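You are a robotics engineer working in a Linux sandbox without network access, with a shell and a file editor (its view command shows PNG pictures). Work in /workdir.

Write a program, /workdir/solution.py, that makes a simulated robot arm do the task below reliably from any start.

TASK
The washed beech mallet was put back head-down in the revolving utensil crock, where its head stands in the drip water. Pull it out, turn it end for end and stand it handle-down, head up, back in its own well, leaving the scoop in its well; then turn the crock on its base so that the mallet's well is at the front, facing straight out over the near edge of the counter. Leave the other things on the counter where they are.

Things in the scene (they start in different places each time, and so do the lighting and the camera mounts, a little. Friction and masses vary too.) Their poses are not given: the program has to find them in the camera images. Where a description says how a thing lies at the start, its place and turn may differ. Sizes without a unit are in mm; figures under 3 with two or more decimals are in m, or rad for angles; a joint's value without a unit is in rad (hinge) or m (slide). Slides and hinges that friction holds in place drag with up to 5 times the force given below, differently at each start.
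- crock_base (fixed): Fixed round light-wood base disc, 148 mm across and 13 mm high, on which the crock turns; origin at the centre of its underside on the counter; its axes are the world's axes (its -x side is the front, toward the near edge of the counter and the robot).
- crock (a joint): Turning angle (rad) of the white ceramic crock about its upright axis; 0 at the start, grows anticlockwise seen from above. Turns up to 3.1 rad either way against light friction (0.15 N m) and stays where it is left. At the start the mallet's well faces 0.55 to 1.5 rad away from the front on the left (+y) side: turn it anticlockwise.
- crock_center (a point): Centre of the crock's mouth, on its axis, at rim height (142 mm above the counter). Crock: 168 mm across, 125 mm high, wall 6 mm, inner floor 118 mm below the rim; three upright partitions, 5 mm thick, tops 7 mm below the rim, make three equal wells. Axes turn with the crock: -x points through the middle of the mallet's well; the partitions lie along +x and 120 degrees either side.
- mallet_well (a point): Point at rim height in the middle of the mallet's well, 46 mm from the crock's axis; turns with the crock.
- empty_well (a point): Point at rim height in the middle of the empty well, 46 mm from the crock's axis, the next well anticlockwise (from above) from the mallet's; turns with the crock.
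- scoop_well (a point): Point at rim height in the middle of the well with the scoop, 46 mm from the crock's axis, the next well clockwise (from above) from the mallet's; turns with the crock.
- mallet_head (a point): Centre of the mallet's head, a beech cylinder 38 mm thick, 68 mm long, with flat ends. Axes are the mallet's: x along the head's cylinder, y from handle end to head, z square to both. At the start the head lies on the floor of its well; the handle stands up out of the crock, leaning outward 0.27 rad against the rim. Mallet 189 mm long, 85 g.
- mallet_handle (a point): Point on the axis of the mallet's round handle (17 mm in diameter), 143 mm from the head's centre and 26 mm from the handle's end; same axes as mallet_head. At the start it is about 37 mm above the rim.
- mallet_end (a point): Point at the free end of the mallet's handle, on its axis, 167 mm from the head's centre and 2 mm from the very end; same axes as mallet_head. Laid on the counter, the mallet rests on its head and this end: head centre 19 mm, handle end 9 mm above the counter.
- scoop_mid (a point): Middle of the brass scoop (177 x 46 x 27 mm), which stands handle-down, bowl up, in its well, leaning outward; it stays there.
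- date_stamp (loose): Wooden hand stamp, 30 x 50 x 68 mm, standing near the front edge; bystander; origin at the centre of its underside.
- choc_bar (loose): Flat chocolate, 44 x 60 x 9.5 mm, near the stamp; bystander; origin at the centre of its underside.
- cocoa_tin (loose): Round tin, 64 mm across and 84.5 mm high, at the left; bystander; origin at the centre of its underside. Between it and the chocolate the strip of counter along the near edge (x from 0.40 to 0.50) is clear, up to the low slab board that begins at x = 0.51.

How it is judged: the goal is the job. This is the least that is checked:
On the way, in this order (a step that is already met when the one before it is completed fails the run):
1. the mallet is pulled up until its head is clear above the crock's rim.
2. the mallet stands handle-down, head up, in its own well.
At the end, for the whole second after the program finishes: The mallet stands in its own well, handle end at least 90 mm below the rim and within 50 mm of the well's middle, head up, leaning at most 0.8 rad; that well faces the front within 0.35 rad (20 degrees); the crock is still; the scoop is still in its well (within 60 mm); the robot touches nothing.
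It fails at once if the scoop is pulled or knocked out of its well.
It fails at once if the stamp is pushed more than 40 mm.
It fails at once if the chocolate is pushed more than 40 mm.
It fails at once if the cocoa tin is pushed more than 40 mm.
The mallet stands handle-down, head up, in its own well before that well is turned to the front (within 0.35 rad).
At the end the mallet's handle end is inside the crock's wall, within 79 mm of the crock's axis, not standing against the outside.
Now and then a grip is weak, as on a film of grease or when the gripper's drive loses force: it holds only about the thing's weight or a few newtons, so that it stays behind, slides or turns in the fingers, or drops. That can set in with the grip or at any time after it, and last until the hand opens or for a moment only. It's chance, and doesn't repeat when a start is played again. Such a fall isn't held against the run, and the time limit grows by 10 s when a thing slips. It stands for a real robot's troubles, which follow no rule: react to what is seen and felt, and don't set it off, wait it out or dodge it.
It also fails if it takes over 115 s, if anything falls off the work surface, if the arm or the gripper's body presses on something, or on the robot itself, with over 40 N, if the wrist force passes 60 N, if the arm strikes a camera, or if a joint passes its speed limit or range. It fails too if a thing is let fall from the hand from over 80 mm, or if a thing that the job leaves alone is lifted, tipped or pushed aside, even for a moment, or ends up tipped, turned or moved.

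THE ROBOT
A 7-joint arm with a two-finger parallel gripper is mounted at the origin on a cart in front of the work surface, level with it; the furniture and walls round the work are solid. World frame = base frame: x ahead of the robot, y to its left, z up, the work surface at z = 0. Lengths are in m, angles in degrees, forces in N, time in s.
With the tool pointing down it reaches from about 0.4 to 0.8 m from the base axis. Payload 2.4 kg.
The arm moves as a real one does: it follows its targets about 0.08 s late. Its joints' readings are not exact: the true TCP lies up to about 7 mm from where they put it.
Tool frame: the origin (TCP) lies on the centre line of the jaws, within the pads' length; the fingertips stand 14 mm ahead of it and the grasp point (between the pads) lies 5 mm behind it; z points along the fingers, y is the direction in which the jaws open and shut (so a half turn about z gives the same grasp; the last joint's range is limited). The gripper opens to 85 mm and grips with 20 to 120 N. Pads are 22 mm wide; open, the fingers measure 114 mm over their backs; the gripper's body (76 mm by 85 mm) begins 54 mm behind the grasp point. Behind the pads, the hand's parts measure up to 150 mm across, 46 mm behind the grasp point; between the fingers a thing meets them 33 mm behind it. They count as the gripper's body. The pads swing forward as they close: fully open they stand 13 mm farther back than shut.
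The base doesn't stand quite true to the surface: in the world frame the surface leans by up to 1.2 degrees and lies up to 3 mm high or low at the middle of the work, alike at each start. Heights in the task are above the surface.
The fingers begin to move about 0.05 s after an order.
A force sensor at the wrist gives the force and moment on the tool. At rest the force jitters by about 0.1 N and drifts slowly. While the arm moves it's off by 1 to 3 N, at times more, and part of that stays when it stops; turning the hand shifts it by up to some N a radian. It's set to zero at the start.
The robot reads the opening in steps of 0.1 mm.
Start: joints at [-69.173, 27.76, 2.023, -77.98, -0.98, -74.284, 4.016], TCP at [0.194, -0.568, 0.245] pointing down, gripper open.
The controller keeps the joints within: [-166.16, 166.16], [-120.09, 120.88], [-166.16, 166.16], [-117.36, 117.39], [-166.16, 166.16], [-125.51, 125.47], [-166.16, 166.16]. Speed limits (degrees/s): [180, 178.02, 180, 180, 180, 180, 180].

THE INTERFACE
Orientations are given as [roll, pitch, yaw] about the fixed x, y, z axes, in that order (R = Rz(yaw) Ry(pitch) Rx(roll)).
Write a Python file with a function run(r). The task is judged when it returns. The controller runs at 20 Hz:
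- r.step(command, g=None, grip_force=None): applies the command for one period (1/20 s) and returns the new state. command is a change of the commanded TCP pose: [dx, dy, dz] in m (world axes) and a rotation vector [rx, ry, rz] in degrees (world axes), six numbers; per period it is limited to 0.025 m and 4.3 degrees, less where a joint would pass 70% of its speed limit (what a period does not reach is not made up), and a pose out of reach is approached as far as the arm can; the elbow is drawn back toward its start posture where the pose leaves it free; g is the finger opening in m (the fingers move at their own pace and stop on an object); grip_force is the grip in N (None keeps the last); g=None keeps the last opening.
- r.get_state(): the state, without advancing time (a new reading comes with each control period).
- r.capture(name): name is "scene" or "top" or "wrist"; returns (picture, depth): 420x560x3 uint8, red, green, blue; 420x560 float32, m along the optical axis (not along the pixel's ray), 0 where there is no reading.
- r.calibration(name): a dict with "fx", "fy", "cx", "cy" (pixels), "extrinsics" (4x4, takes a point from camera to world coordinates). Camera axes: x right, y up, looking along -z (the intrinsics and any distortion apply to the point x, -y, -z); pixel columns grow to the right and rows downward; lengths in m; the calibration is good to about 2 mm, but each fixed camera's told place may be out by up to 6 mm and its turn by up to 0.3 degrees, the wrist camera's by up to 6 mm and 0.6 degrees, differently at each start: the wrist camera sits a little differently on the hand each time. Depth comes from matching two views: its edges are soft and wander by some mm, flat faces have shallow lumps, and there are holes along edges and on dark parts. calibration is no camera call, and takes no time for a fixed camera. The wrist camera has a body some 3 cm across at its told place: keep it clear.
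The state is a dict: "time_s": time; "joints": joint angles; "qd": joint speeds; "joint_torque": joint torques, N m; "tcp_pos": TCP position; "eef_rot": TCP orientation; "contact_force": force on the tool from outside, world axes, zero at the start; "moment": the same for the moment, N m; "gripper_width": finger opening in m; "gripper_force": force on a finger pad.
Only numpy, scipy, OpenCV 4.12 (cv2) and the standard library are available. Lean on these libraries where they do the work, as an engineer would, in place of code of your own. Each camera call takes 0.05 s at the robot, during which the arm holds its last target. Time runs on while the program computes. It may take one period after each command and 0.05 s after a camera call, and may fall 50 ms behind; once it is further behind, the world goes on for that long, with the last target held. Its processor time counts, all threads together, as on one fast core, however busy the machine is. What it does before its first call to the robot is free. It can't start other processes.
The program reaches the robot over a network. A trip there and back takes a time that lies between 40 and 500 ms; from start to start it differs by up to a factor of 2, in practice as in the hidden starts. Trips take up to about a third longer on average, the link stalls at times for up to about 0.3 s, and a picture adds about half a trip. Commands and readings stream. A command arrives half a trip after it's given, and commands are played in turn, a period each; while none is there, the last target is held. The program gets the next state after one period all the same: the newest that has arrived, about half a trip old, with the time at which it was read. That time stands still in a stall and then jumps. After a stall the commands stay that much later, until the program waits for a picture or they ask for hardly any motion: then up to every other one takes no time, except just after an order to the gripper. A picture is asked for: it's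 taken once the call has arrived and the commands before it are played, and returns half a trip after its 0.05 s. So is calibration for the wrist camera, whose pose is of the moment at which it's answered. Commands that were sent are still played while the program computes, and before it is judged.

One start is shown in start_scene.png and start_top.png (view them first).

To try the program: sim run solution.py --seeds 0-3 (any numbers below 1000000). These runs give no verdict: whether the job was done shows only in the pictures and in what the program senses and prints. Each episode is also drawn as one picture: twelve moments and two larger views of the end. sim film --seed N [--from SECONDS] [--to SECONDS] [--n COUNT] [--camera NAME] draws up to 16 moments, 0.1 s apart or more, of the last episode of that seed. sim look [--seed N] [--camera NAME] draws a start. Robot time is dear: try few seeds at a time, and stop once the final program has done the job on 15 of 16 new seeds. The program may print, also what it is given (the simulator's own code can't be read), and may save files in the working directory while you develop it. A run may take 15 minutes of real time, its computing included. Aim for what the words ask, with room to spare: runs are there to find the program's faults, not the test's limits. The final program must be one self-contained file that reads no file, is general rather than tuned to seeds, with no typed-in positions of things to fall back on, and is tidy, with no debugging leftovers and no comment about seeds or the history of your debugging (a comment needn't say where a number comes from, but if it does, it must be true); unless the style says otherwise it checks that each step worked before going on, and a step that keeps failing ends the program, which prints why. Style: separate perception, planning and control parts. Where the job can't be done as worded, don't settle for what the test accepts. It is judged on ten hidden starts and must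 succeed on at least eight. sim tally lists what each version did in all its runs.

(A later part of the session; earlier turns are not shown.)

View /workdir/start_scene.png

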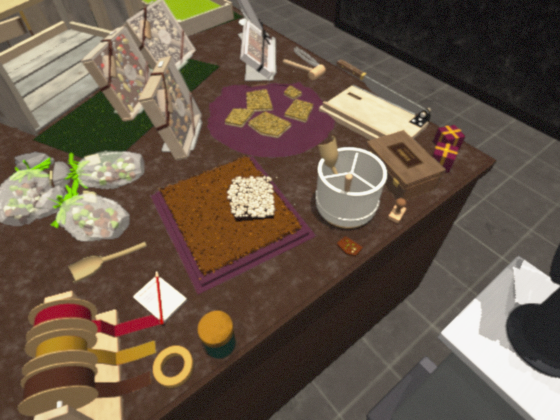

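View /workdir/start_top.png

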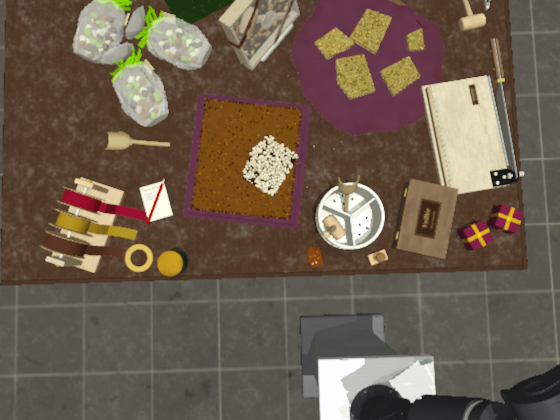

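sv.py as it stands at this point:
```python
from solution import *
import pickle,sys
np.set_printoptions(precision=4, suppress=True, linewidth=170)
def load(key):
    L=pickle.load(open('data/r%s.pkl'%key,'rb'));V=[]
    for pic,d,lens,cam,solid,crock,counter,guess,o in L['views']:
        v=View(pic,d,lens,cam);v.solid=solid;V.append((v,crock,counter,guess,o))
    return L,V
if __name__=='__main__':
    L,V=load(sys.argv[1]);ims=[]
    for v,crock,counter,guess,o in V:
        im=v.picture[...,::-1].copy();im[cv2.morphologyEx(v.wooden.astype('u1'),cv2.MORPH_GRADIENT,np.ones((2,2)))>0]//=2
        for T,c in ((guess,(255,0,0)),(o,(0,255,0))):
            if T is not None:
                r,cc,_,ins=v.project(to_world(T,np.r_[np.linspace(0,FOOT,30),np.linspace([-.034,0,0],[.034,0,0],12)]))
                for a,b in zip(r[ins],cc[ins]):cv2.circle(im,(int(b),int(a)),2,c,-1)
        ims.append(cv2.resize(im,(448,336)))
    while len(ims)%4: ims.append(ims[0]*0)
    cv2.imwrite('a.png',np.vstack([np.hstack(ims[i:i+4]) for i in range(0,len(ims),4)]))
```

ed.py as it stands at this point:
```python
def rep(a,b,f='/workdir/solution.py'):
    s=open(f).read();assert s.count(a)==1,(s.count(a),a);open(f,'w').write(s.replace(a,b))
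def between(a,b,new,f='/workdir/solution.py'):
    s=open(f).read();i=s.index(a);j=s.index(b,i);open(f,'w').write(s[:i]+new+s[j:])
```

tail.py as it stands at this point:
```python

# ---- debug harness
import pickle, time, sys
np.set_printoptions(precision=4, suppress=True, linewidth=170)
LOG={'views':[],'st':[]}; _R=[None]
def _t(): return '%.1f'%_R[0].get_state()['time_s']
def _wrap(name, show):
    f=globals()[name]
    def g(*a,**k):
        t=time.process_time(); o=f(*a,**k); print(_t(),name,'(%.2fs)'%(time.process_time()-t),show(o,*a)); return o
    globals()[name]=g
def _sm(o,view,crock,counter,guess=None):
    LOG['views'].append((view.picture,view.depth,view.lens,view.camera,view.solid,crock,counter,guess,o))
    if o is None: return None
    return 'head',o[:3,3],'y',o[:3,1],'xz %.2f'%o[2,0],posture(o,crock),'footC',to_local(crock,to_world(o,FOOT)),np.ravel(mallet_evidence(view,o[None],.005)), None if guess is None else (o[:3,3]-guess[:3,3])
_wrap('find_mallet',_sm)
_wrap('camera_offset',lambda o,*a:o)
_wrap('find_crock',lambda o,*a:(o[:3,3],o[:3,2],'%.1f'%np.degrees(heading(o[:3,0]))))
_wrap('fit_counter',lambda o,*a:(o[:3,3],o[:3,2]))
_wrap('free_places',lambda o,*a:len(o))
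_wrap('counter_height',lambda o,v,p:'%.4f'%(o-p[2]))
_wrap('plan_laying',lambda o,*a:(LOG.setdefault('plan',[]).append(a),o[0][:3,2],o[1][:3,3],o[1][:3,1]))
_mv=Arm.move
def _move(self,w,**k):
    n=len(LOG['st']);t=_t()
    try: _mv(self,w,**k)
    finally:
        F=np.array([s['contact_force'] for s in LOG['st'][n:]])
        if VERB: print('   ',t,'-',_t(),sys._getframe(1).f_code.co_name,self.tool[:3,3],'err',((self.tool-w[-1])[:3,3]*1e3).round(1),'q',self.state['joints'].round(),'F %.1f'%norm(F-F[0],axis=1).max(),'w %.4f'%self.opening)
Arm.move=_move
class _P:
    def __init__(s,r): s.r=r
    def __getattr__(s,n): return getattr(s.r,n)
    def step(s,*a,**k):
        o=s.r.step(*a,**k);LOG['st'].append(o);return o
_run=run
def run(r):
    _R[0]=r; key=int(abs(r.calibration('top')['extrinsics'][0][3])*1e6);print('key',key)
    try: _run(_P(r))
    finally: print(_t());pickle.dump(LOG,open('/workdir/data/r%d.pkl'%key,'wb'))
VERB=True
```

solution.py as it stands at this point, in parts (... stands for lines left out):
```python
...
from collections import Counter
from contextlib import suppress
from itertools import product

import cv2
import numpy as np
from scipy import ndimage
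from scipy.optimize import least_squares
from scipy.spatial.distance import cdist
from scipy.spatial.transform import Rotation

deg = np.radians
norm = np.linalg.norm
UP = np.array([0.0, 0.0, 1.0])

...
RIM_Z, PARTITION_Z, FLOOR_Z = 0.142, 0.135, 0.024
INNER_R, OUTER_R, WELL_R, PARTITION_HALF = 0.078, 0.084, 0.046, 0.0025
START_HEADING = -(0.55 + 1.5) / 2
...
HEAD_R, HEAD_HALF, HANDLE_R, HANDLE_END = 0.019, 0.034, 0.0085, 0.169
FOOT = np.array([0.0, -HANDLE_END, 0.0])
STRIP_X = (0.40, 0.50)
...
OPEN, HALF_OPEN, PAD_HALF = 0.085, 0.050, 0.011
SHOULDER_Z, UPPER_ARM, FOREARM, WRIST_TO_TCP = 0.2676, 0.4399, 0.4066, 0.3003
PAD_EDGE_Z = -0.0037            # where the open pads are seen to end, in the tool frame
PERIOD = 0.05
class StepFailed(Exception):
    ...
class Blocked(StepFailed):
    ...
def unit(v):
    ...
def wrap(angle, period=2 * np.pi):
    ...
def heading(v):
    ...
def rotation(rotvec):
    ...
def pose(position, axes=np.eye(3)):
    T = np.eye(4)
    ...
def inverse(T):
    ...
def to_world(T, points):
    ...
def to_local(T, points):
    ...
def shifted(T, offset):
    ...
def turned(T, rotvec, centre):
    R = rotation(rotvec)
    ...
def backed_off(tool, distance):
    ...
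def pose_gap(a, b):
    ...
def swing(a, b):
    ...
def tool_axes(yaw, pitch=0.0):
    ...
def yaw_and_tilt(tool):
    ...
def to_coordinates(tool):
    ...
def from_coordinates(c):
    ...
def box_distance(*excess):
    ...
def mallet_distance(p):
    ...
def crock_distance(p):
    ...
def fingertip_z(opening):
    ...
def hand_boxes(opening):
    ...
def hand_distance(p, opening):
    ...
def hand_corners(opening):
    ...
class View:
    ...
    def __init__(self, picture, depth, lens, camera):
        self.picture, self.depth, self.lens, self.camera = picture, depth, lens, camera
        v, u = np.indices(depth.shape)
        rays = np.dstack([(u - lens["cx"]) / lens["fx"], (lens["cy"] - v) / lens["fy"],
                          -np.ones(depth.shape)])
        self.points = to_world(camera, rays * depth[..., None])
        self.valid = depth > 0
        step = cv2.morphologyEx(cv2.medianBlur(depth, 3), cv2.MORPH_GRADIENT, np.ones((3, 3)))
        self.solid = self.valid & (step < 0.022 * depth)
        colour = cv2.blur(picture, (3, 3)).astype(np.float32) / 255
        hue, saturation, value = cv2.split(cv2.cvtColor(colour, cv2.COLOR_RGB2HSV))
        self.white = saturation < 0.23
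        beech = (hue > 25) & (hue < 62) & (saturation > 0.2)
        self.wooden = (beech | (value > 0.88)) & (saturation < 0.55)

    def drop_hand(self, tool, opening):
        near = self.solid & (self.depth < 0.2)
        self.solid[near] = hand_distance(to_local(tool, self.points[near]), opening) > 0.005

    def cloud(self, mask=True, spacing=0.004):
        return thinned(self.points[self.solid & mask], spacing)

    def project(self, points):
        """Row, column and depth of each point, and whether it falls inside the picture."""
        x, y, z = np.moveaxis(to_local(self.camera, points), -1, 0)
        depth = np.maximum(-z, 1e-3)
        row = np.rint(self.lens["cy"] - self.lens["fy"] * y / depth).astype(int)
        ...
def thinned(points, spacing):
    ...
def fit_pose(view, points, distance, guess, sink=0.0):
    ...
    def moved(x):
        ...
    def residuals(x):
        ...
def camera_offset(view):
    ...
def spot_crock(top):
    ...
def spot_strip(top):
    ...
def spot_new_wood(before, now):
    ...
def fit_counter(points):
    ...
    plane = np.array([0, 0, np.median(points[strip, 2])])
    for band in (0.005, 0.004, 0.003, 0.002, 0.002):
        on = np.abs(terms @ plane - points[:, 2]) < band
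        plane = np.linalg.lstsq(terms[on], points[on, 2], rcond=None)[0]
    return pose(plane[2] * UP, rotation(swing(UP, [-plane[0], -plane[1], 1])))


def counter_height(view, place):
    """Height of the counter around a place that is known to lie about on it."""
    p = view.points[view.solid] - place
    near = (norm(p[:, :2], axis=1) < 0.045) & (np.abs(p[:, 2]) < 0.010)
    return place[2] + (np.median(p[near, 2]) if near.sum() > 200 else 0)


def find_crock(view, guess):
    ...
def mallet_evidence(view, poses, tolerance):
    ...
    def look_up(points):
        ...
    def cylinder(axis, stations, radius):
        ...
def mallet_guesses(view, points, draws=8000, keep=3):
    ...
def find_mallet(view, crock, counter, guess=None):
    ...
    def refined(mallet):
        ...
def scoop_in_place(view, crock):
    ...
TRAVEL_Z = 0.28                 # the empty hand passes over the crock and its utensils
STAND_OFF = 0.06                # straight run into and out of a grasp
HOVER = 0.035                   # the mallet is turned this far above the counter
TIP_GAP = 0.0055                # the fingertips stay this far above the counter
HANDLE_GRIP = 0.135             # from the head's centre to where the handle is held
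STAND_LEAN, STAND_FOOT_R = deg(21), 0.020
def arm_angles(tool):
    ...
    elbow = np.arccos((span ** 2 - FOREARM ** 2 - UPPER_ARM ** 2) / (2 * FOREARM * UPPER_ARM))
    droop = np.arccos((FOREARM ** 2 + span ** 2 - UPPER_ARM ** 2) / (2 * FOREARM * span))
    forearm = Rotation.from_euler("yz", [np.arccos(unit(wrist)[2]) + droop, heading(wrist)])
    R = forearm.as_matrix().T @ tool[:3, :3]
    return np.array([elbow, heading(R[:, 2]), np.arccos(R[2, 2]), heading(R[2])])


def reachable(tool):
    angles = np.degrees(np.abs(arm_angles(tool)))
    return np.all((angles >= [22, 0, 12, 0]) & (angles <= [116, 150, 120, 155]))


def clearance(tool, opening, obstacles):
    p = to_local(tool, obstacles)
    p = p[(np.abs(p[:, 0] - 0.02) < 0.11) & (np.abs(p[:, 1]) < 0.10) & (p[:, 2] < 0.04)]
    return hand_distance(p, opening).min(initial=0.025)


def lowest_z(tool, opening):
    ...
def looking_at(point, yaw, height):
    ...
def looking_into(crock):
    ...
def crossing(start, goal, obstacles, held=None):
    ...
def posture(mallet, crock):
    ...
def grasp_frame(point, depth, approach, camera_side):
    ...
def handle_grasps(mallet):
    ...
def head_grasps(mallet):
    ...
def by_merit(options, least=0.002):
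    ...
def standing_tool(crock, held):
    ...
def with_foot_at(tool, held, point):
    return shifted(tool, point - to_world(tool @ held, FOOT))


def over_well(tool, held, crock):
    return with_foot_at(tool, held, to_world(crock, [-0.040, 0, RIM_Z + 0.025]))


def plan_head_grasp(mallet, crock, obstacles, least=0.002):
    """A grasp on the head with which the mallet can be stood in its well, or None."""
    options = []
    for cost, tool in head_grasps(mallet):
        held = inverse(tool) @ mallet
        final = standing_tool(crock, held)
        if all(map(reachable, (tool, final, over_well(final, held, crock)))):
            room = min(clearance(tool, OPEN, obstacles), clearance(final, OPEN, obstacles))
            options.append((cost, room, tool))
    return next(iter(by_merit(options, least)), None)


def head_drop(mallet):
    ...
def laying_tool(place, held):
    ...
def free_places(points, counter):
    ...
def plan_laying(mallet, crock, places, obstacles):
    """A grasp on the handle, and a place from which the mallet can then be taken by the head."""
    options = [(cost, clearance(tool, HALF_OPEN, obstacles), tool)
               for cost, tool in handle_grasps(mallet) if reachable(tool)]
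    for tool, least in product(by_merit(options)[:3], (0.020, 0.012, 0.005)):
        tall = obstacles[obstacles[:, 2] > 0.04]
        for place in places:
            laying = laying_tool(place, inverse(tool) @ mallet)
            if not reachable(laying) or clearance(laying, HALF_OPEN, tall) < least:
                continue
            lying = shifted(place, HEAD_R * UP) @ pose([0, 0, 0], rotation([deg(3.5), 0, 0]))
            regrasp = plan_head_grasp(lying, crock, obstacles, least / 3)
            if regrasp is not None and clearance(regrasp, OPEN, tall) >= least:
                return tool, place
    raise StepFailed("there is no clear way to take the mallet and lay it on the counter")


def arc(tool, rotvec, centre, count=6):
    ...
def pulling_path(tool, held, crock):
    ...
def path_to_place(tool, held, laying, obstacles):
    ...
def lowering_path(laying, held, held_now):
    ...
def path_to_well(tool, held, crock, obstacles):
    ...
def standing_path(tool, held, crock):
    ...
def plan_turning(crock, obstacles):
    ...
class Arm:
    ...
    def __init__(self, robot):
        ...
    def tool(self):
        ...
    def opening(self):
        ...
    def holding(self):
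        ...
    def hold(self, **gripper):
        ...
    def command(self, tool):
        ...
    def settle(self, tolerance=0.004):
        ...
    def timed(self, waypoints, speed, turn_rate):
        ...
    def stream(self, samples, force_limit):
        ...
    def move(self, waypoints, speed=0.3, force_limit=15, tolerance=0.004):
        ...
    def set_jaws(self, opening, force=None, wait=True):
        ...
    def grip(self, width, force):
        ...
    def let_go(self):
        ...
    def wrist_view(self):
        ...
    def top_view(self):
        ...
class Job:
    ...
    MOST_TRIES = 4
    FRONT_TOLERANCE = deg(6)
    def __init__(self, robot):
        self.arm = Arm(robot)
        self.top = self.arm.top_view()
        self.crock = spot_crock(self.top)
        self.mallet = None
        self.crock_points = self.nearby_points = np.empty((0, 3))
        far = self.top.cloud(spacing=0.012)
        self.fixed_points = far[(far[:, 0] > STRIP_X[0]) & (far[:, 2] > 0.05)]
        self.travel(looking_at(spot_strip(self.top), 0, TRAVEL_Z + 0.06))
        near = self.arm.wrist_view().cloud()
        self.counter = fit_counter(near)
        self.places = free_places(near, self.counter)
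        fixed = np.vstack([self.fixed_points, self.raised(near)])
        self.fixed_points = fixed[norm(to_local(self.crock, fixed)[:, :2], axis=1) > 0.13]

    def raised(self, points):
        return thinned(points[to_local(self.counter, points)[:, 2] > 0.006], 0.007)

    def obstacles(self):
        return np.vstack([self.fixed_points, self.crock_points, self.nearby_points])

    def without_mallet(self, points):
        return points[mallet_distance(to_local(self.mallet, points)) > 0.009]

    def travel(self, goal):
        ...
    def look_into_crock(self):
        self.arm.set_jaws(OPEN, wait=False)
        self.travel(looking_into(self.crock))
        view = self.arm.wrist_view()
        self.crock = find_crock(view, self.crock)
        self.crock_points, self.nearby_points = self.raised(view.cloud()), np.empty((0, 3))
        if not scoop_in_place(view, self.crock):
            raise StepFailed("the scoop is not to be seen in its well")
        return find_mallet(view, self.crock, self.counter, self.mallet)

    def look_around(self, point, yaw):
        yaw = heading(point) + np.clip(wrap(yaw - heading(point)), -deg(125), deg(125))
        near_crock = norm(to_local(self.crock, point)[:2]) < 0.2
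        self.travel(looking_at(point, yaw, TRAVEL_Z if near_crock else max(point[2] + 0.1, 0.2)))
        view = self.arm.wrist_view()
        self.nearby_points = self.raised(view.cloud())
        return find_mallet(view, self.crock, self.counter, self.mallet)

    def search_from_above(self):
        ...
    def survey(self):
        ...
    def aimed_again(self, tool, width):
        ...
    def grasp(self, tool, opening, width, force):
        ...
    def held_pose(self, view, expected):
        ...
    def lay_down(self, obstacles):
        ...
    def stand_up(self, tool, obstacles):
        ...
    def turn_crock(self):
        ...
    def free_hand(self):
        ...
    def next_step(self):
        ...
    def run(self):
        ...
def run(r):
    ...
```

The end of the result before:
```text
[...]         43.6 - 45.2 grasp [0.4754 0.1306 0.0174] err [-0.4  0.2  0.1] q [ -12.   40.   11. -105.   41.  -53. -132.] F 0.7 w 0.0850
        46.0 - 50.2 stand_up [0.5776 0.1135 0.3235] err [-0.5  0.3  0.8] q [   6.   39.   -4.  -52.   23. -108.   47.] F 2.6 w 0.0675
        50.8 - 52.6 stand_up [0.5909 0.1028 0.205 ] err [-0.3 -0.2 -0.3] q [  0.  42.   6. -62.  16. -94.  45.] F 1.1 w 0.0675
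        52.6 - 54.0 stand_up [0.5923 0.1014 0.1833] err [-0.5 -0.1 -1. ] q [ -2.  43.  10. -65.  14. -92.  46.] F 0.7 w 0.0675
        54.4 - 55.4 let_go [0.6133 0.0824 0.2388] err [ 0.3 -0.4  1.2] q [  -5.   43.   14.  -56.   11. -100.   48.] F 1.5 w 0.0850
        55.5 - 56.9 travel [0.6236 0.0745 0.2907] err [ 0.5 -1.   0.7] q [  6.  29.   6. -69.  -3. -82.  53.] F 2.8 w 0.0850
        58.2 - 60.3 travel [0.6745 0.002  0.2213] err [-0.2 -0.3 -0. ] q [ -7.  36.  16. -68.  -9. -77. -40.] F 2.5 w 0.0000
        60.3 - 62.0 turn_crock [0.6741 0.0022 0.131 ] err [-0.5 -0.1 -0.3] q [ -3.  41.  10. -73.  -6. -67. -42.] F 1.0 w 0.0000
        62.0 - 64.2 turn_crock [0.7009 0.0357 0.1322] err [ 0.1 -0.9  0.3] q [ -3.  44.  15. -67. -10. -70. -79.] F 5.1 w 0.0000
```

```bash
cd /workdir; grep -B1 "cannot follow" o.txt | grep '^        '; ls data; python3 - <<'E'
from sv import *
for k,a,b in ((456337,13.5,15.2),(446679,31,34.5),(472333,13.3,15),(471599,30,33.5)):
    try: L,V=load(k)
    except Exception as e: print(e);continue
    print(k)
    for pl in L['plan']:
        o=pl[3];print('high',o[(o[:,2]>.215)&(o[:,0]<.8)&(abs(o[:,1])<.5)].round(3).tolist()[:8])
    for s in L['st'][::3]:
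        if a<s['time_s']<b:
            T=pose(s['tcp_pos'],Rotation.from_euler('xyz',s['eef_rot'],degrees=True).as_matrix());print('%.2f'%s['time_s'],T[:3,3].round(3),np.degrees(to_coordinates(T)[3:]).round(),s['joints'].round(),s['qd'].round(),np.degrees(arm_angles(T)).round())
E
```

```text
        13.2 - 15.7 lay_down [0.5266 0.1327 0.4495] err [  71.3 -129.3  392.4] q [ -23.   21.   40.  -64.   17. -106.   82.] F 3.9 w 0.0153
        28.4 - 33.3 stand_up [0.4969 0.1415 0.4261] err [-36.1  15.  106.3] q [ -16.   32.   46.  -55.    8. -124.   52.] F 5.5 w 0.0676
        90.4 - 95.2 stand_up [0.4816 0.1571 0.4443] err [-51.9  30.6 124. ] q [ -17.   30.   57.  -57.   -1. -125.   48.] F 6.0 w 0.0676
        13.0 - 15.3 lay_down [0.4943 0.1877 0.3646] err [ 44.1 -53.6 303. ] q [ -17.   43.   65.  -58.    0. -125.   60.] F 2.9 w 0.0151
        28.1 - 30.4 lay_down [0.4971 0.1553 0.4136] err [  68.8 -123.7  352.5] q [ -16.   21.   33.  -68.   18. -105.   78.] F 2.7 w 0.0153
        59.9 - 64.6 stand_up [0.505  0.1432 0.3833] err [-43.    4.2  61.8] q [ -13.   37.   48.  -56.    1. -125.   45.] F 8.9 w 0.0676
        80.2 - 85.0 stand_up [0.4986 0.1445 0.4218] err [-49.9   4.3  99.7] q [ -12.   32.   49.  -55.   -2. -125.   43.] F 5.0 w 0.0676
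        100.6 - 106.1 stand_up [0.5321 0.1383 0.414 ] err [-15.    0.8  92.4] q [ -16.   31.   42.  -56.    9. -116.   58.] F 8.3 w 0.0675
        29.3 - 34.3 stand_up [0.5439 0.1637 0.4545] err [-64.9   8.1 135.3] q [  -3.   34.   42.  -42.   -8. -125.   42.] F 4.9 w 0.0675
p456337.pkl
p470134.pkl
p470347.pkl
p471599.pkl
q456337.pkl
q470134.pkl
r446679.pkl
r456337.pkl
r470134.pkl
r470347.pkl
456337
high [[0.401, 0.152, 0.236], [0.553, 0.058, 0.299], [0.577, 0.038, 0.327], [0.672, 0.12, 0.304], [0.67, 0.145, 0.281], [0.677, 0.11, 0.282]]
high [[0.401, 0.152, 0.236]]
13.54 [0.592 0.101 0.321] [-42.   0.  30.] [  -7.   39.   19.  -52.   12. -109.   54.] [ 0. -0.  2.  7.  0. -9.  4.] [ 49.  21. 110. -45.]
13.70 [0.592 0.1   0.342] [-42.   0.  30.] [  -7.   39.   20.  -49.   12. -112.   56.] [ -0.  -0.   7.  28.   0. -26.  12.] [ 46.  22. 113. -46.]
13.86 [0.593 0.1   0.378] [-42.   1.  30.] [  -7.   39.   21.  -43.   12. -117.   58.] [  1.   2.  10.  38.   0. -32.  16.] [ 40.  22. 118. -49.]
14.00 [0.593 0.099 0.41 ] [-42.   1.  30.] [  -6.   40.   23.  -37.   12. -121.   61.] [  1.   7.  18.  45.  -6. -36.  21.] [ 34.  24. 123. -51.]
14.16 [0.594 0.1   0.434] [-42.   1.  30.] [  -9.   40.   32.  -33.    7. -125.   65.] [-32.  -1.  90.  -9. -41.  -3.  30.] [ 27.  25. 127. -54.]
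14.28 [0.593 0.101 0.436] [-42.   0.  31.] [ -14.   40.   47.  -36.    1. -125.   70.] [-52.   1. 129. -25. -56.  -2.  45.] [ 26.  26. 128. -55.]
14.45 [0.586 0.107 0.449] [-44.   1.  31.] [ -20.   39.   58.  -40.   -2. -124.   75.] [-17. -21. -10. -31.  23.  25.  20.] [ 27.  28. 128. -57.]
14.61 [0.573 0.11  0.451] [-48.   0.  31.] [ -23.   35.   56.  -47.    2. -119.   78.] [-19. -30. -13. -48.  31.  35.  16.] [ 36.  27. 123. -59.]
14.74 [0.558 0.118 0.451] [-53.   0.  31.] [ -26.   30.   54.  -53.    7. -114.   81.] [-21. -41. -20. -59.  41.  46.  20.] [ 44.  28. 118. -62.]
14.90 [0.531 0.131 0.451] [-61.   0.  31.] [ -29.   23.   49.  -63.   14. -106.   84.] [ -7. -46. -30. -51.  35.  30.  11.] [ 56.  29. 111. -68.]
15.04 [0.524 0.132 0.453] [-63.   0.  30.] [ -28.   21.   47.  -65.   16. -105.   84.] [  8.   5. -11.   6.   4.   2.  -3.] [ 58.  29. 109. -69.]
446679
high [[0.665, 0.132, 0.284]]
31.07 [0.481 0.196 0.27 ] [98.  0.  0.] [ 28.  18.  -3. -89.   1. -73. -73.] [ -2.  -9.   2.  21.  -1. -30.   1.] [90. -0. 73. 76.]
31.23 [0.481 0.196 0.303] [98.  0.  0.] [ 28.  16.  -3. -86.   1. -78. -73.] [ -2.  -7.   2.  23.  -1. -30.   1.] [86. -0. 78. 76.]
31.35 [0.481 0.196 0.33 ] [98.  0.  0.] [ 28.  16.  -2. -83.   1. -81. -73.] [ -2.  -5.   3.  25.  -1. -30.   1.] [83. -0. 81. 76.]
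31.52 [0.481 0.196 0.367] [98.  0.  0.] [ 27.  15.  -2. -78.   0. -86. -72.] [ -3.  -2.   4.  28.  -1. -30.   1.] [79. -0. 86. 76.]
31.68 [0.481 0.196 0.401] [98.  0.  0.] [ 27.  15.  -1. -74.   0. -91. -72.] [ -3.  -0.   4.  31.  -1. -31.   1.] [74. -0. 91. 76.]
31.81 [0.48  0.196 0.432] [98. -0.  0.] [ 26.  15.  -0. -70.   0. -96. -72.] [ -4.   1.   5.  34.  -1. -32.   1.] [69. -0. 96. 76.]
31.95 [0.481 0.196 0.463] [98. -0.  0.] [  26.   15.    0.  -65.   -0. -100.  -72.] [ -3.   5.   5.  36.  -3. -30.  10.] [ 64.  -0. 100.  76.]
32.12 [0.485 0.194 0.487] [92. -0.  1.] [  26.   17.    1.  -59.   -1. -104.  -66.] [  4.  12.  -2.  22. -10. -16.  57.] [ 59.  -1. 104.  70.]
32.27 [0.493 0.192 0.488] [82. -0.  3.] [  26.   19.    0.  -57.   -3. -106.  -56.] [  5.  18.  -6.  21.  -9. -17.  71.] [ 56.  -3. 106.  60.]
32.40 [0.501 0.189 0.488] [72.  0.  5.] [  27.   22.   -1.  -53.   -4. -109.  -47.] [  2.  22.  -5.  28.  -5. -23.  70.] [ 53.  -4. 109.  50.]
32.57 [0.51  0.187 0.488] [59.  0.  8.] [  27.   25.   -1.  -48.   -4. -113.  -35.] [ -3.  25.  -3.  35.   0. -29.  68.] [ 47.  -5. 114.  39.]
32.70 [0.518 0.185 0.488] [49. -0. 10.] [  26.   29.   -2.  -43.   -4. -117.  -26.] [ -8.  27.  -0.  41.   5. -33.  68.] [ 42.  -5. 118.  29.]
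32.87 [0.529 0.18  0.488] [36. -0. 13.] [  24.   34.   -1.  -36.   -3. -123.  -14.] [-17.  28.  15.  45.   2. -37.  74.] [ 35.  -4. 124.  18.]
33.02 [0.536 0.176 0.479] [27. -0. 15.] [  18.   34.   12.  -36.   -8. -125.   -2.] [-63. -18. 132. -38. -40.  -2.  95.] [ 32.  -3. 126.   9.]
33.16 [0.533 0.175 0.471] [18.  1. 16.] [  11.   32.   24.  -40.  -10. -125.   11.] [-40.  -3.  50. -15.   0.  -0.  86.] [ 34.   1. 126.  -0.]
33.33 [0.537 0.166 0.462] [ 6.  0. 18.] [   4.   32.   33.  -42.  -10. -125.   25.] [-38.   2.  52.  -9.   5.  -0.  84.] [ 34.   4. 126. -12.]
33.47 [0.541 0.164 0.458] [-5.  1. 20.] [  -1.   33.   40.  -43.   -9. -125.   37.] [-35.   7.  45.  -1.  10.  -0.  83.] [ 33.   8. 126. -22.]
33.62 [0.544 0.161 0.455] [-9.  1. 21.] [  -3.   33.   42.  -43.   -8. -125.   41.] [ 1. -0. -1. -0.  1.  0.  4.] [ 33.  10. 127. -26.]
33.77 [0.544 0.163 0.455] [-9.  1. 21.] [  -3.   33.   42.  -43.   -8. -125.   42.] [ 1. -0. -0.  0.  0. -0. -0.] [ 33.  10. 127. -26.]
33.92 [0.544 0.164 0.455] [-9.  1. 21.] [  -3.   33.   42.  -43.   -8. -125.   42.] [ 0.  1. -0.  0. -0. -0. -0.] [ 33.  10. 127. -26.]
34.08 [0.544 0.164 0.455] [-9.  1. 21.] [  -3.   34.   42.  -43.   -8. -125.   42.] [-0.  0. -0.  0. -0.  0. -0.] [ 33.  10. 127. -26.]
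34.22 [0.544 0.164 0.455] [-9.  1. 21.] [  -3.   34.   42.  -43.   -8. -125.   42.] [ 0. -0.  0. -0. -0. -0.  0.] [ 33.  10. 127. -26.]
34.36 [0.544 0.164 0.455] [-9.  1. 21.] [  -3.   34.   42.  -42.   -8. -125.   42.] [-0.  0.  0.  0.  0. -0. -0.] [ 33.  10. 127. -26.]
[Errno 2] No such file or directory: 'data/r472333.pkl'
[Errno 2] No such file or directory: 'data/r471599.pkl'
```

```bash
cd /workdir; python3 - <<'E'
from ed import *
rep('self.solid = self.valid & (step < 0.022 * depth)','self.solid = self.valid & ndimage.binary_opening(step < 0.022 * depth, np.ones((3, 3)))')
between('    def drop_hand','    def cloud','''    def drop_hand(self, tool, opening):
        """Leaves out the fingers and the stray depths along their edges."""
        hand = self.valid & (self.depth < 0.2)
        hand[hand] = hand_distance(to_local(tool, self.points[hand]), opening) < 0.004
        self.solid &= ~ndimage.maximum_filter(hand, 17)

''')
rep('hand[hand] = hand_distance','hand[hand.nonzero()] = hand_distance')
rep('''        return thinned(points[to_local(self.counter, points)[:, 2] > 0.006], 0.007)''','''XX''')
rep('''    def raised(self, points):
XX

''','')
rep('def counter_height','''def obstacle_points(points, counter):
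    """The points that stand out from the counter, less lone ones, which are noise."""
    points = thinned(points[to_local(counter, points)[:, 2] > 0.006], 0.007)
    return points[KDTree(points).query_ball_point(points, 0.015, return_length=True) > 5]


def counter_height''')
rep('from scipy.spatial.distance','from scipy.spatial import KDTree\nfrom scipy.spatial.distance')
rep('self.raised(near)','obstacle_points(near, self.counter)')
rep('''        self.crock_points, self.nearby_points = self.raised(view.cloud()), np.empty((0, 3))
''','''        self.crock_points = obstacle_points(view.cloud(), self.counter)
        self.nearby_points = np.empty((0, 3))
''')
rep('self.raised(view.cloud())','obstacle_points(view.cloud(), self.counter)')
between('def reachable','def clearance','''def reachable(tool, spare=0):
    """Whether the elbow and the wrist are inside their ranges, with some degrees to spare."""
    angles = np.degrees(np.abs(arm_angles(tool)))
    return np.all((angles >= [22, 0, 12, 0]) & (angles + spare <= [117, 150, 122, 159]))


''')
rep('def plan_head_grasp(mallet, crock, obstacles, least=0.002)','def plan_head_grasp(mallet, crock, obstacles, least=0.002, spare=0)')
rep('if all(map(reachable, (tool, final, over_well(final, held, crock)))):','if all(reachable(T, spare) for T in (tool, final, over_well(final, held, crock))):')
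rep('if not reachable(laying) or','if not reachable(laying, spare=3) or')
rep('obstacles, least / 3)','obstacles, max(least / 3, 0.004), spare=3)')
rep("print(_t());pickle.dump(LOG,open('/workdir/data/r%d.pkl'%key,'wb'))","pickle.dump(LOG,open('/workdir/data/r%d.pkl'%key,'wb'))",'tail.py')
E
python3 - <<'E'
from sv import *
import glob
for f in glob.glob('data/r*'):
    L,V=load(f[6:-4])
    for i in (0,-1,-2):
        v,crock,counter,g,o=V[i];v=View(v.picture,v.depth,v.lens,v.camera)
        s=min(L['st'][::1],key=lambda s:abs(norm(s['tcp_pos']-v.camera[:3,3])-.154)+norm(to_local(v.camera,s['tcp_pos'])-[-.011,-.038,-.149]))
        T=pose(s['tcp_pos'],Rotation.from_euler('xyz',s['eef_rot'],degrees=True).as_matrix());v.drop_hand(T,.085)
        p=obstacle_points(v.cloud(),counter);m=find_mallet(v,crock,counter);print(f,len(p),p[:,2].max().round(3),v.cloud()[:,2].max().round(3),None if m is None else m[:3,3]-o[:3,3])
E
cat solution.py tail.py > dbg.py; sim run dbg.py --seeds 3-4 > o.txt; cut -c1-240 o.txt
```

```text
data/r446679.pkl 3346 0.32 0.322 [-0. -0. -0.]
data/r446679.pkl 3081 0.197 0.197 [0.     0.0002 0.    ]
data/r446679.pkl 3305 0.197 0.197 [-0.0001 -0.      0.    ]
data/r456337.pkl 3490 0.206 0.206 [0.0001 0.0001 0.    ]
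data/r456337.pkl 2834 0.197 0.197 [ 0. -0.  0.]
data/r456337.pkl 3235 0.198 0.198 [-0.  0.  0.]
data/r470134.pkl 3238 0.204 0.205 [0.0001 0.     0.    ]
data/r470134.pkl 3204 0.196 0.196 [-0. -0.  0.]
data/r470134.pkl 3235 0.197 0.197 [0.0001 0.0001 0.    ]
data/r470347.pkl 2960 0.204 0.205 [-0.  0.  0.]
data/r470347.pkl 2796 0.197 0.197 [-0.     -0.0005 -0.    ]
data/r470347.pkl 2975 0.197 0.197 [-0.  0.  0.]
seed 3: ran (53.33 s, 0.63 s of it while the program computed)
  peaks (forces smoothed over 0.04 s; joint_speed as a share of its limit): {'wrist_N': 8.69, 'joint_speed': 0.52}
  printed:
    key 471599
    0.4 camera_offset (0.01s) [ 0.0007  0.0002 -0.0022]
        0.8 - 4.1 travel [0.483  0.2584 0.3412] err [ 0.1 -1.6  1.2] q [  8.  15.  31. -84.  -8. -84.  39.] F 3.1 w 0.0854
    4.5 fit_counter (0.02s) (array([-0.    , -0.    , -0.0045]), array([ 0.0058, -0.0232,  0.9997]))
    4.5 free_places (0.02s) 535
        4.5 - 6.1 travel [0.5692 0.0601 0.2896] err [-0.1 -0.1 -0.4] q [  5.  22.   7. -80.  -3. -78.  70.] F 2.6 w 0.0850
    6.5 find_crock (0.08s) (array([ 0.5856,  0.0428, -0.003 ]), array([-0.0029, -0.0168,  0.9999]), '-60.0')
    6.6 find_mallet (0.20s) ('head', array([0.5638, 0.0794, 0.0399]), 'y', array([ 0.1449, -0.2133, -0.9662]), 'xz -0.02', 'head down', 'footC', array([-0.0887, -0.0015,  0.205 ]), array([1., 1.]), None)
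    6.7 plan_laying (0.27s) (None, array([-0.2378,  0.4418, -0.865 ]), array([ 0.4505,  0.1856, -0.0033]), array([-0., -1.,  0.]))
        6.7 - 8.0 travel [0.559  0.0808 0.2242] err [-0.3  0.5 -0.6] q [ -9.  33.  11. -76.  21. -87.  57.] F 2.3 w 0.0500
        8.0 - 9.5 grasp [0.5448 0.107  0.1728] err [-0.2  0.2 -0.1] q [ -7.  34.  12. -82.  21. -79.  56.] F 0.8 w 0.0500
        10.2 - 12.3 lay_down [0.5431 0.1076 0.3168] err [ 0.1 -0.   0.2] q [ -8.  27.  14. -72.  21. -95.  64.] F 6.9 w 0.0153
    12.7 find_mallet (0.06s) ('head', array([0.5634, 0.0793, 0.1848]), 'y', array([ 0.1502, -0.2135, -0.9653]), 'xz -0.02', 'lying', 'footC', array([-0.0912, -0.0011,  0.3497]), array([1., 1.]), array([ 0.0013, -0.0003,  0.0009]))
        12.7 - 15.9 lay_down [0.4514 0.3215 0.0564] err [ 0.8 -0.8  1.7] q [ 52.  57.  -0. -72. -25. -89. 151.] F 1.9 w 0.0153
    16.3 find_mallet (0.06s) ('head', array([0.4512, 0.1854, 0.0545]), 'y', array([ 0.0022, -1.    , -0.0019]), 'xz 0.01', 'lying', 'footC', array([-0.3379,  0.0398,  0.0529]), array([1., 1.]), array([-0.0001, -0.    , -0.0004]))
    16.3 counter_height (0.02s) 0.0011
        16.4 - 17.6 lay_down [0.4505 0.3221 0.0207] err [-0.1 -0.1  0. ] q [ 54.  60.  -2. -71. -24. -87. 152.] F 3.6 w 0.0159
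        18.2 - 19.2 let_go [0.4508 0.365  0.0635] err [0.2 0.4 0.3] q [ 55.  61.  -2. -63. -23. -95. 150.] F 1.0 w 0.0500
        19.2 - 21.6 travel [0.5653 0.0766 0.2903] err [-0.3  2.2  0.3] q [ 13.  24.  -3. -78.   1. -78.  70.] F 3.5 w 0.0850
    22.0 find_crock (0.08s) (array([ 0.5851,  0.0418, -0.0035]), array([ 0.0029, -0.0134,  0.9999]), '-59.0')
    22.1 find_mallet (0.05s) ('head', array([0.4503, 0.197 , 0.0175]), 'y', array([ 0.0057, -0.999 ,  0.0453]), 'xz -0.01', 'lying', 'footC', array([-0.3477,  0.0505,  0.0086]), array([1., 1.]), array([-0.0001,  0.0114,  0.0008]))
        22.1 - 25.5 travel [0.4498 0.1661 0.0662] err [-0.3 -0.3  0.5] q [   1.   28.    3. -112.   44.  -47. -120.] F 2.6 w 0.0850
    26.0 find_mallet (0.04s) ('head', array([0.4525, 0.1939, 0.0178]), 'y', array([ 0.0109, -0.9983,  0.057 ]), 'xz 0.00', 'lying', 'footC', array([-0.3443,  0.05  ,  0.007 ]), array([1. , 0.8]), array([ 0.0021, -0.0031,  0.0003]))
    26.0 counter_height (0.02s) 0.0020
        26.0 - 27.4 grasp [0.4522 0.1955 0.0163] err [-0.2  0.  -0.2] q [   3.   34.    6. -111.   47.  -41. -121.] F 0.9 w 0.0850
        28.0 - 32.4 stand_up [0.5337 0.1256 0.3209] err [-0.3  1.4  0.3] q [   6.   32.  -10.  -66.   34. -102.   57.] F 2.0 w 0.0674
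    32.8 find_mallet (0.06s) ('head', array([0.5336, 0.1252, 0.3229]), 'y', array([-0.1656,  0.2558,  0.9524]), 'xz 0.01', 'lying', 'footC', array([-0.0487,  0.0012,  0.1648]), array([1. , 0.7]), array([-0.0005,  0.0012,  0.0001]))
        32.8 - 34.7 stand_up [0.5453 0.1035 0.2049] err [-0.3 -0.1 -0.4] q [ -3.  36.   3. -75.  27. -88.  53.] F 1.2 w 0.0674
        34.7 - 36.2 stand_up [0.544  0.1077 0.1823] err [-0.3  0.1  0.1] q [ -5.  35.   8. -79.  23. -83.  55.] F 4.4 w 0.0674
        36.6 - 37.6 let_go [0.5611 0.0797 0.2332] err [ 0.3 -0.5  0.2] q [ -9.  35.  11. -72.  21. -91.  57.] F 1.3 w 0.0850
        37.7 - 39.1 travel [0.5654 0.0718 0.2902] err [ 0.1 -1.6  0.2] q [  7.  22.   5. -80.  -2. -78.  71.] F 2.8 w 0.0850
    39.5 find_crock (0.06s) (array([ 0.5855,  0.0435, -0.0035]), array([-0.0008, -0.019 ,  0.9998]), '-59.8')
    39.6 find_mallet (0.05s) ('head', array([0.5399, 0.1161, 0.1781]), 'y', array([-0.2174,  0.3533,  0.9099]), 'xz -0.00', 'standing', 'footC', array([-0.016 , -0.0009,  0.0275]), array([1. , 0.9]), array([-0.0039,  0.0077, -0.0063]))
        40.4 - 42.4 travel [ 0.5908 -0.0114  0.218 ] err [-0.2 -0.1 -0.5] q [ -6.  26.  11. -84.  -4. -70. -25.] F 2.4 w 0.0000
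        42.4 - 44.0 turn_crock [ 0.5905 -0.0113  0.128 ] err [-0.5 -0.  -0.5] q [ -3.  32.   6. -89.  -3. -59. -26.] F 1.1 w 0.0000
        44.0 - 46.6 turn_crock [0.6321 0.0243 0.129 ] err [-1.3 -3.2 -0.2] q [ -4.  36.  14. -82.  -8. -63. -79.] F 9.4 w -0.0000
        46.6 - 47.4 turn_crock [0.6332 0.0274 0.129 ] err [-1.3 -3.5 -0.3] q [ -3.  36.  12. -82.  -7. -63. -84.] F 1.4 w -0.0000
        47.4 - 48.2 turn_crock [0.6333 0.0194 0.1292] err [-0.1 -0.2  0. ] q [ -1.  36.   9. -81.  -5. -63. -82.] F 8.3 w 0.0000
        48.2 - 49.5 turn_crock [0.6335 0.0203 0.2597] err [0.1 0.8 0.6] q [ -0.  31.   8. -71.  -3. -78. -83.] F 1.7 w 0.0000
        49.6 - 51.5 travel [0.5467 0.0413 0.2909] err [0.3 0.4 0.9] q [ 14.  22.  -9. -81.   4. -77.   5.] F 1.6 w 0.0850
    51.9 find_crock (0.09s) (array([ 0.5841,  0.0433, -0.0032]), array([ 0.0011, -0.0155,  0.9999]), '1.9')
    51.9 find_mallet (0.07s) ('head', array([0.4955, 0.0383, 0.1764]), 'y', array([-0.4288, -0.0182,  0.9032]), 'xz -0.01', 'standing', 'footC', array([-0.0162, -0.0009,  0.027 ]), array([1. , 0.9]), array([-0.0013, -0.0008, -0.0002]))
    Done: the mallet stands head up in its well, and the well faces the front.
seed 4: ran (52.75 s, 0.81 s of it while the program computed)
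  peaks (forces smoothed over 0.04 s; joint_speed as a share of its limit): {'wrist_N': 13.9, 'joint_speed': 0.52}
  printed:
    key 472333
    0.4 camera_offset (0.01s) [ 0.0011 -0.0001  0.0043]
        0.7 - 4.0 travel [0.483  0.2384 0.3412] err [ 0.1 -1.6  1.2] q [  6.  13.  31. -85.  -7. -83.  37.] F 2.9 w 0.0854
    4.5 fit_counter (0.01s) (array([-0.    , -0.    , -0.0021]), array([ 0.0061, -0.021 ,  0.9998]))
    4.5 free_places (0.02s) 384
        4.5 - 6.0 travel [0.5971 0.104  0.2894] err [-0.1 -0.2 -0.6] q [  7.  26.   9. -74.  -4. -80.  75.] F 2.5 w 0.0850
    6.4 find_crock (0.13s) (array([ 0.6242,  0.0776, -0.0018]), array([ 0.001 , -0.0233,  0.9997]), '-43.1')
    6.5 find_mallet (0.23s) ('head', array([0.5928, 0.1056, 0.041 ]), 'y', array([ 0.2086, -0.1604, -0.9648]), 'xz -0.02', 'head down', 'footC', array([-0.0897, -0.0019,  0.2044]), array([1., 1.]), None)
    6.6 plan_laying (0.56s) (None, array([-0.3668,  0.335 , -0.8679]), array([0.4384, 0.1624, 0.0004]), array([ 0.1392, -0.9903,  0.    ]))
        6.7 - 7.9 travel [0.5876 0.1061 0.2259] err [-0.2 -0.  -0. ] q [ -6.  41.  18. -63.  12. -97.  49.] F 1.8 w 0.0500
        7.9 - 9.3 grasp [0.5656 0.1263 0.1741] err [-0.2  0.1  0.3] q [ -4.  40.  16. -71.  13. -89.  48.] F 0.8 w 0.0500
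        10.0 - 12.0 lay_down [0.5635 0.1252 0.3183] err [ 0.1 -0.   0.2] q [  -4.   35.   17.  -59.   14. -105.   53.] F 6.0 w 0.0153
    12.4 find_mallet (0.06s) ('head', array([0.5911, 0.105 , 0.1854]), 'y', array([ 0.2105, -0.1566, -0.965 ]), 'xz -0.02', 'lying', 'footC', array([-0.0927, -0.0019,  0.3489]), array([1., 1.]), array([0.0003, 0.0003, 0.0003]))
        12.4 - 15.5 lay_down [0.4197 0.2973 0.06  ] err [ 0.7 -0.9  1.7] q [ 56.  51.  -2. -85. -28. -81. 150.] F 2.9 w 0.0153
    15.9 find_mallet (0.06s) ('head', array([0.4385, 0.1623, 0.0569]), 'y', array([ 0.1364, -0.9906, -0.0035]), 'xz -0.02', 'lying', 'footC', array([-0.3255,  0.0424,  0.0532]), array([1., 1.]), array([-0.0004, -0.    , -0.0003]))
    15.9 counter_height (0.03s) -0.0026
        15.9 - 17.2 lay_down [0.4188 0.2981 0.0206] err [-0.2 -0.2 -0.2] q [ 58.  55.  -4. -84. -26. -78. 151.] F 0.9 w 0.0153
        17.8 - 18.8 let_go [0.413  0.3407 0.0632] err [-0.1  0.5 -0.1] q [ 61.  54.  -5. -77. -24. -85. 149.] F 1.7 w 0.0500
        18.8 - 21.3 travel [0.5949 0.1034 0.2905] err [-0.5  2.   0.5] q [ 13.  27.  -0. -72.   0. -80.  56.] F 2.6 w 0.0850
    21.6 find_crock (0.09s) (array([ 0.6242,  0.0776, -0.0023]), array([ 0.0008, -0.0242,  0.9997]), '-41.8')
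    21.7 find_mallet (0.06s) ('head', array([0.4363, 0.1669, 0.0177]), 'y', array([ 0.1441, -0.9886,  0.0426]), 'xz -0.01', 'lying', 'footC', array([-0.3293,  0.0495,  0.0064]), array([1. , 0.9]), array([-0.0021,  0.0045,  0.0009]))
        21.8 - 24.9 travel [0.4396 0.1361 0.0655] err [-0.9 -0.4 -0.3] q [  -4.   29.    5. -110.   39.  -52. -126.] F 3.2 w 0.0850
    25.3 find_mallet (0.07s) ('head', array([0.4392, 0.1663, 0.0176]), 'y', array([ 0.1404, -0.9884,  0.0575]), 'xz -0.00', 'lying', 'footC', array([-0.3262,  0.0513,  0.0038]), array([1. , 0.8]), array([ 0.0029, -0.0006, -0.0001]))
    25.3 counter_height (0.03s) 0.0006
        25.3 - 26.7 grasp [0.4386 0.1679 0.0162] err [-0.4  0.  -0.1] q [  -1.   35.    7. -111.   42.  -45. -127.] F 0.7 w 0.0850
        27.3 - 31.5 stand_up [0.5488 0.1387 0.3226] err [-0.4  1.3  0.5] q [   7.   39.   -5.  -55.   29. -110.   48.] F 8.9 w 0.0675
    31.9 find_mallet (0.06s) ('head', array([0.5493, 0.1374, 0.3242]), 'y', array([-0.2676,  0.2108,  0.9402]), 'xz 0.02', 'lying', 'footC', array([-0.0411,  0.0011,  0.1669]), array([1. , 0.7]), array([-0.    ,  0.0001, -0.0002]))
        31.9 - 33.6 stand_up [0.5614 0.128  0.2042] err [-0.2 -0.1 -0.6] q [ -0.  42.   6. -65.  22. -97.  45.] F 1.1 w 0.0675
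        33.6 - 35.0 stand_up [0.5638 0.127  0.1841] err [-0.2 -0.3  0.1] q [ -2.  43.  10. -66.  19. -94.  46.] F 0.6 w 0.0675
        35.5 - 36.6 let_go [0.5896 0.1035 0.234 ] err [ 0.5 -0.4  0.8] q [  -6.   44.   15.  -58.   16. -102.   49.] F 1.1 w 0.0850
        36.7 - 38.3 travel [0.5951 0.099  0.2898] err [ 0.1 -1.5 -0.2] q [  9.  26.   6. -74.  -3. -80.  57.] F 2.2 w 0.0850
    38.8 find_crock (0.08s) (array([ 0.6242,  0.0788, -0.002 ]), array([ 0.0006, -0.0272,  0.9996]), '-42.4')
    38.8 find_mallet (0.07s) ('head', array([0.5596, 0.1353, 0.1783]), 'y', array([-0.3054,  0.282 ,  0.9095]), 'xz -0.01', 'standing', 'footC', array([-0.0161, -0.0017,  0.0263]), array([1. , 0.9]), array([-0.0046,  0.0088, -0.0076]))
        39.7 - 41.7 travel [0.645  0.0268 0.219 ] err [-0.2 -0.1 -0.6] q [ -5.  33.  15. -74.  -7. -74. -38.] F 3.6 w 0.0000
        41.7 - 43.4 turn_crock [0.6447 0.0269 0.129 ] err [-0.5 -0.1 -0.5] q [ -1.  38.   9. -79.  -5. -64. -39.] F 1.1 w 0.0000
        43.4 - 45.6 turn_crock [0.6711 0.0546 0.1302] err [-1.1 -7.  -0.3] q [ -1.  41.  14. -74.  -9. -67. -77.] F 14.1 w -0.0000
        45.6 - 46.6 turn_crock [0.6733 0.0609 0.1303] err [-0.8 -7.3 -0.2] q [  0.  41.  12. -72.  -8. -67. -85.] F 1.4 w -0.0000
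        46.6 - 47.6 turn_crock [0.6723 0.0538 0.13  ] err [ 0.1  0.1 -0.3] q [  2.  41.   9. -72.  -5. -67. -80.] F 11.7 w 0.0000
        47.6 - 48.9 turn_crock [0.6725 0.054  0.2616] err [0.3 0.4 1.3] q [  2.  36.   9. -62.  -4. -82. -80.] F 1.3 w 0.0000
        48.9 - 50.9 travel [0.5851 0.075  0.2907] err [0.3 0.1 0.7] q [ 16.  27.  -8. -73.   4. -80.   8.] F 1.9 w 0.0850
    51.3 find_crock (0.09s) (array([ 0.6236,  0.0795, -0.0022]), array([ 0.004 , -0.0284,  0.9996]), '1.8')
    51.4 find_mallet (0.05s) ('head', array([0.5352, 0.0755, 0.1769]), 'y', array([-0.428 , -0.0087,  0.9037]), 'xz -0.01', 'standing', 'footC', array([-0.0162, -0.0013,  0.0263]), array([1. , 0.9]), array([ 0.0001, -0.    ,  0.0002]))
    Done: the mallet stands head up in its well, and the well faces the front.
seed 3 drawn, picture: /workdir/pics/film_16_3.png
seed 4 drawn, picture: /workdir/pics/film_16_4.png
2 run
```

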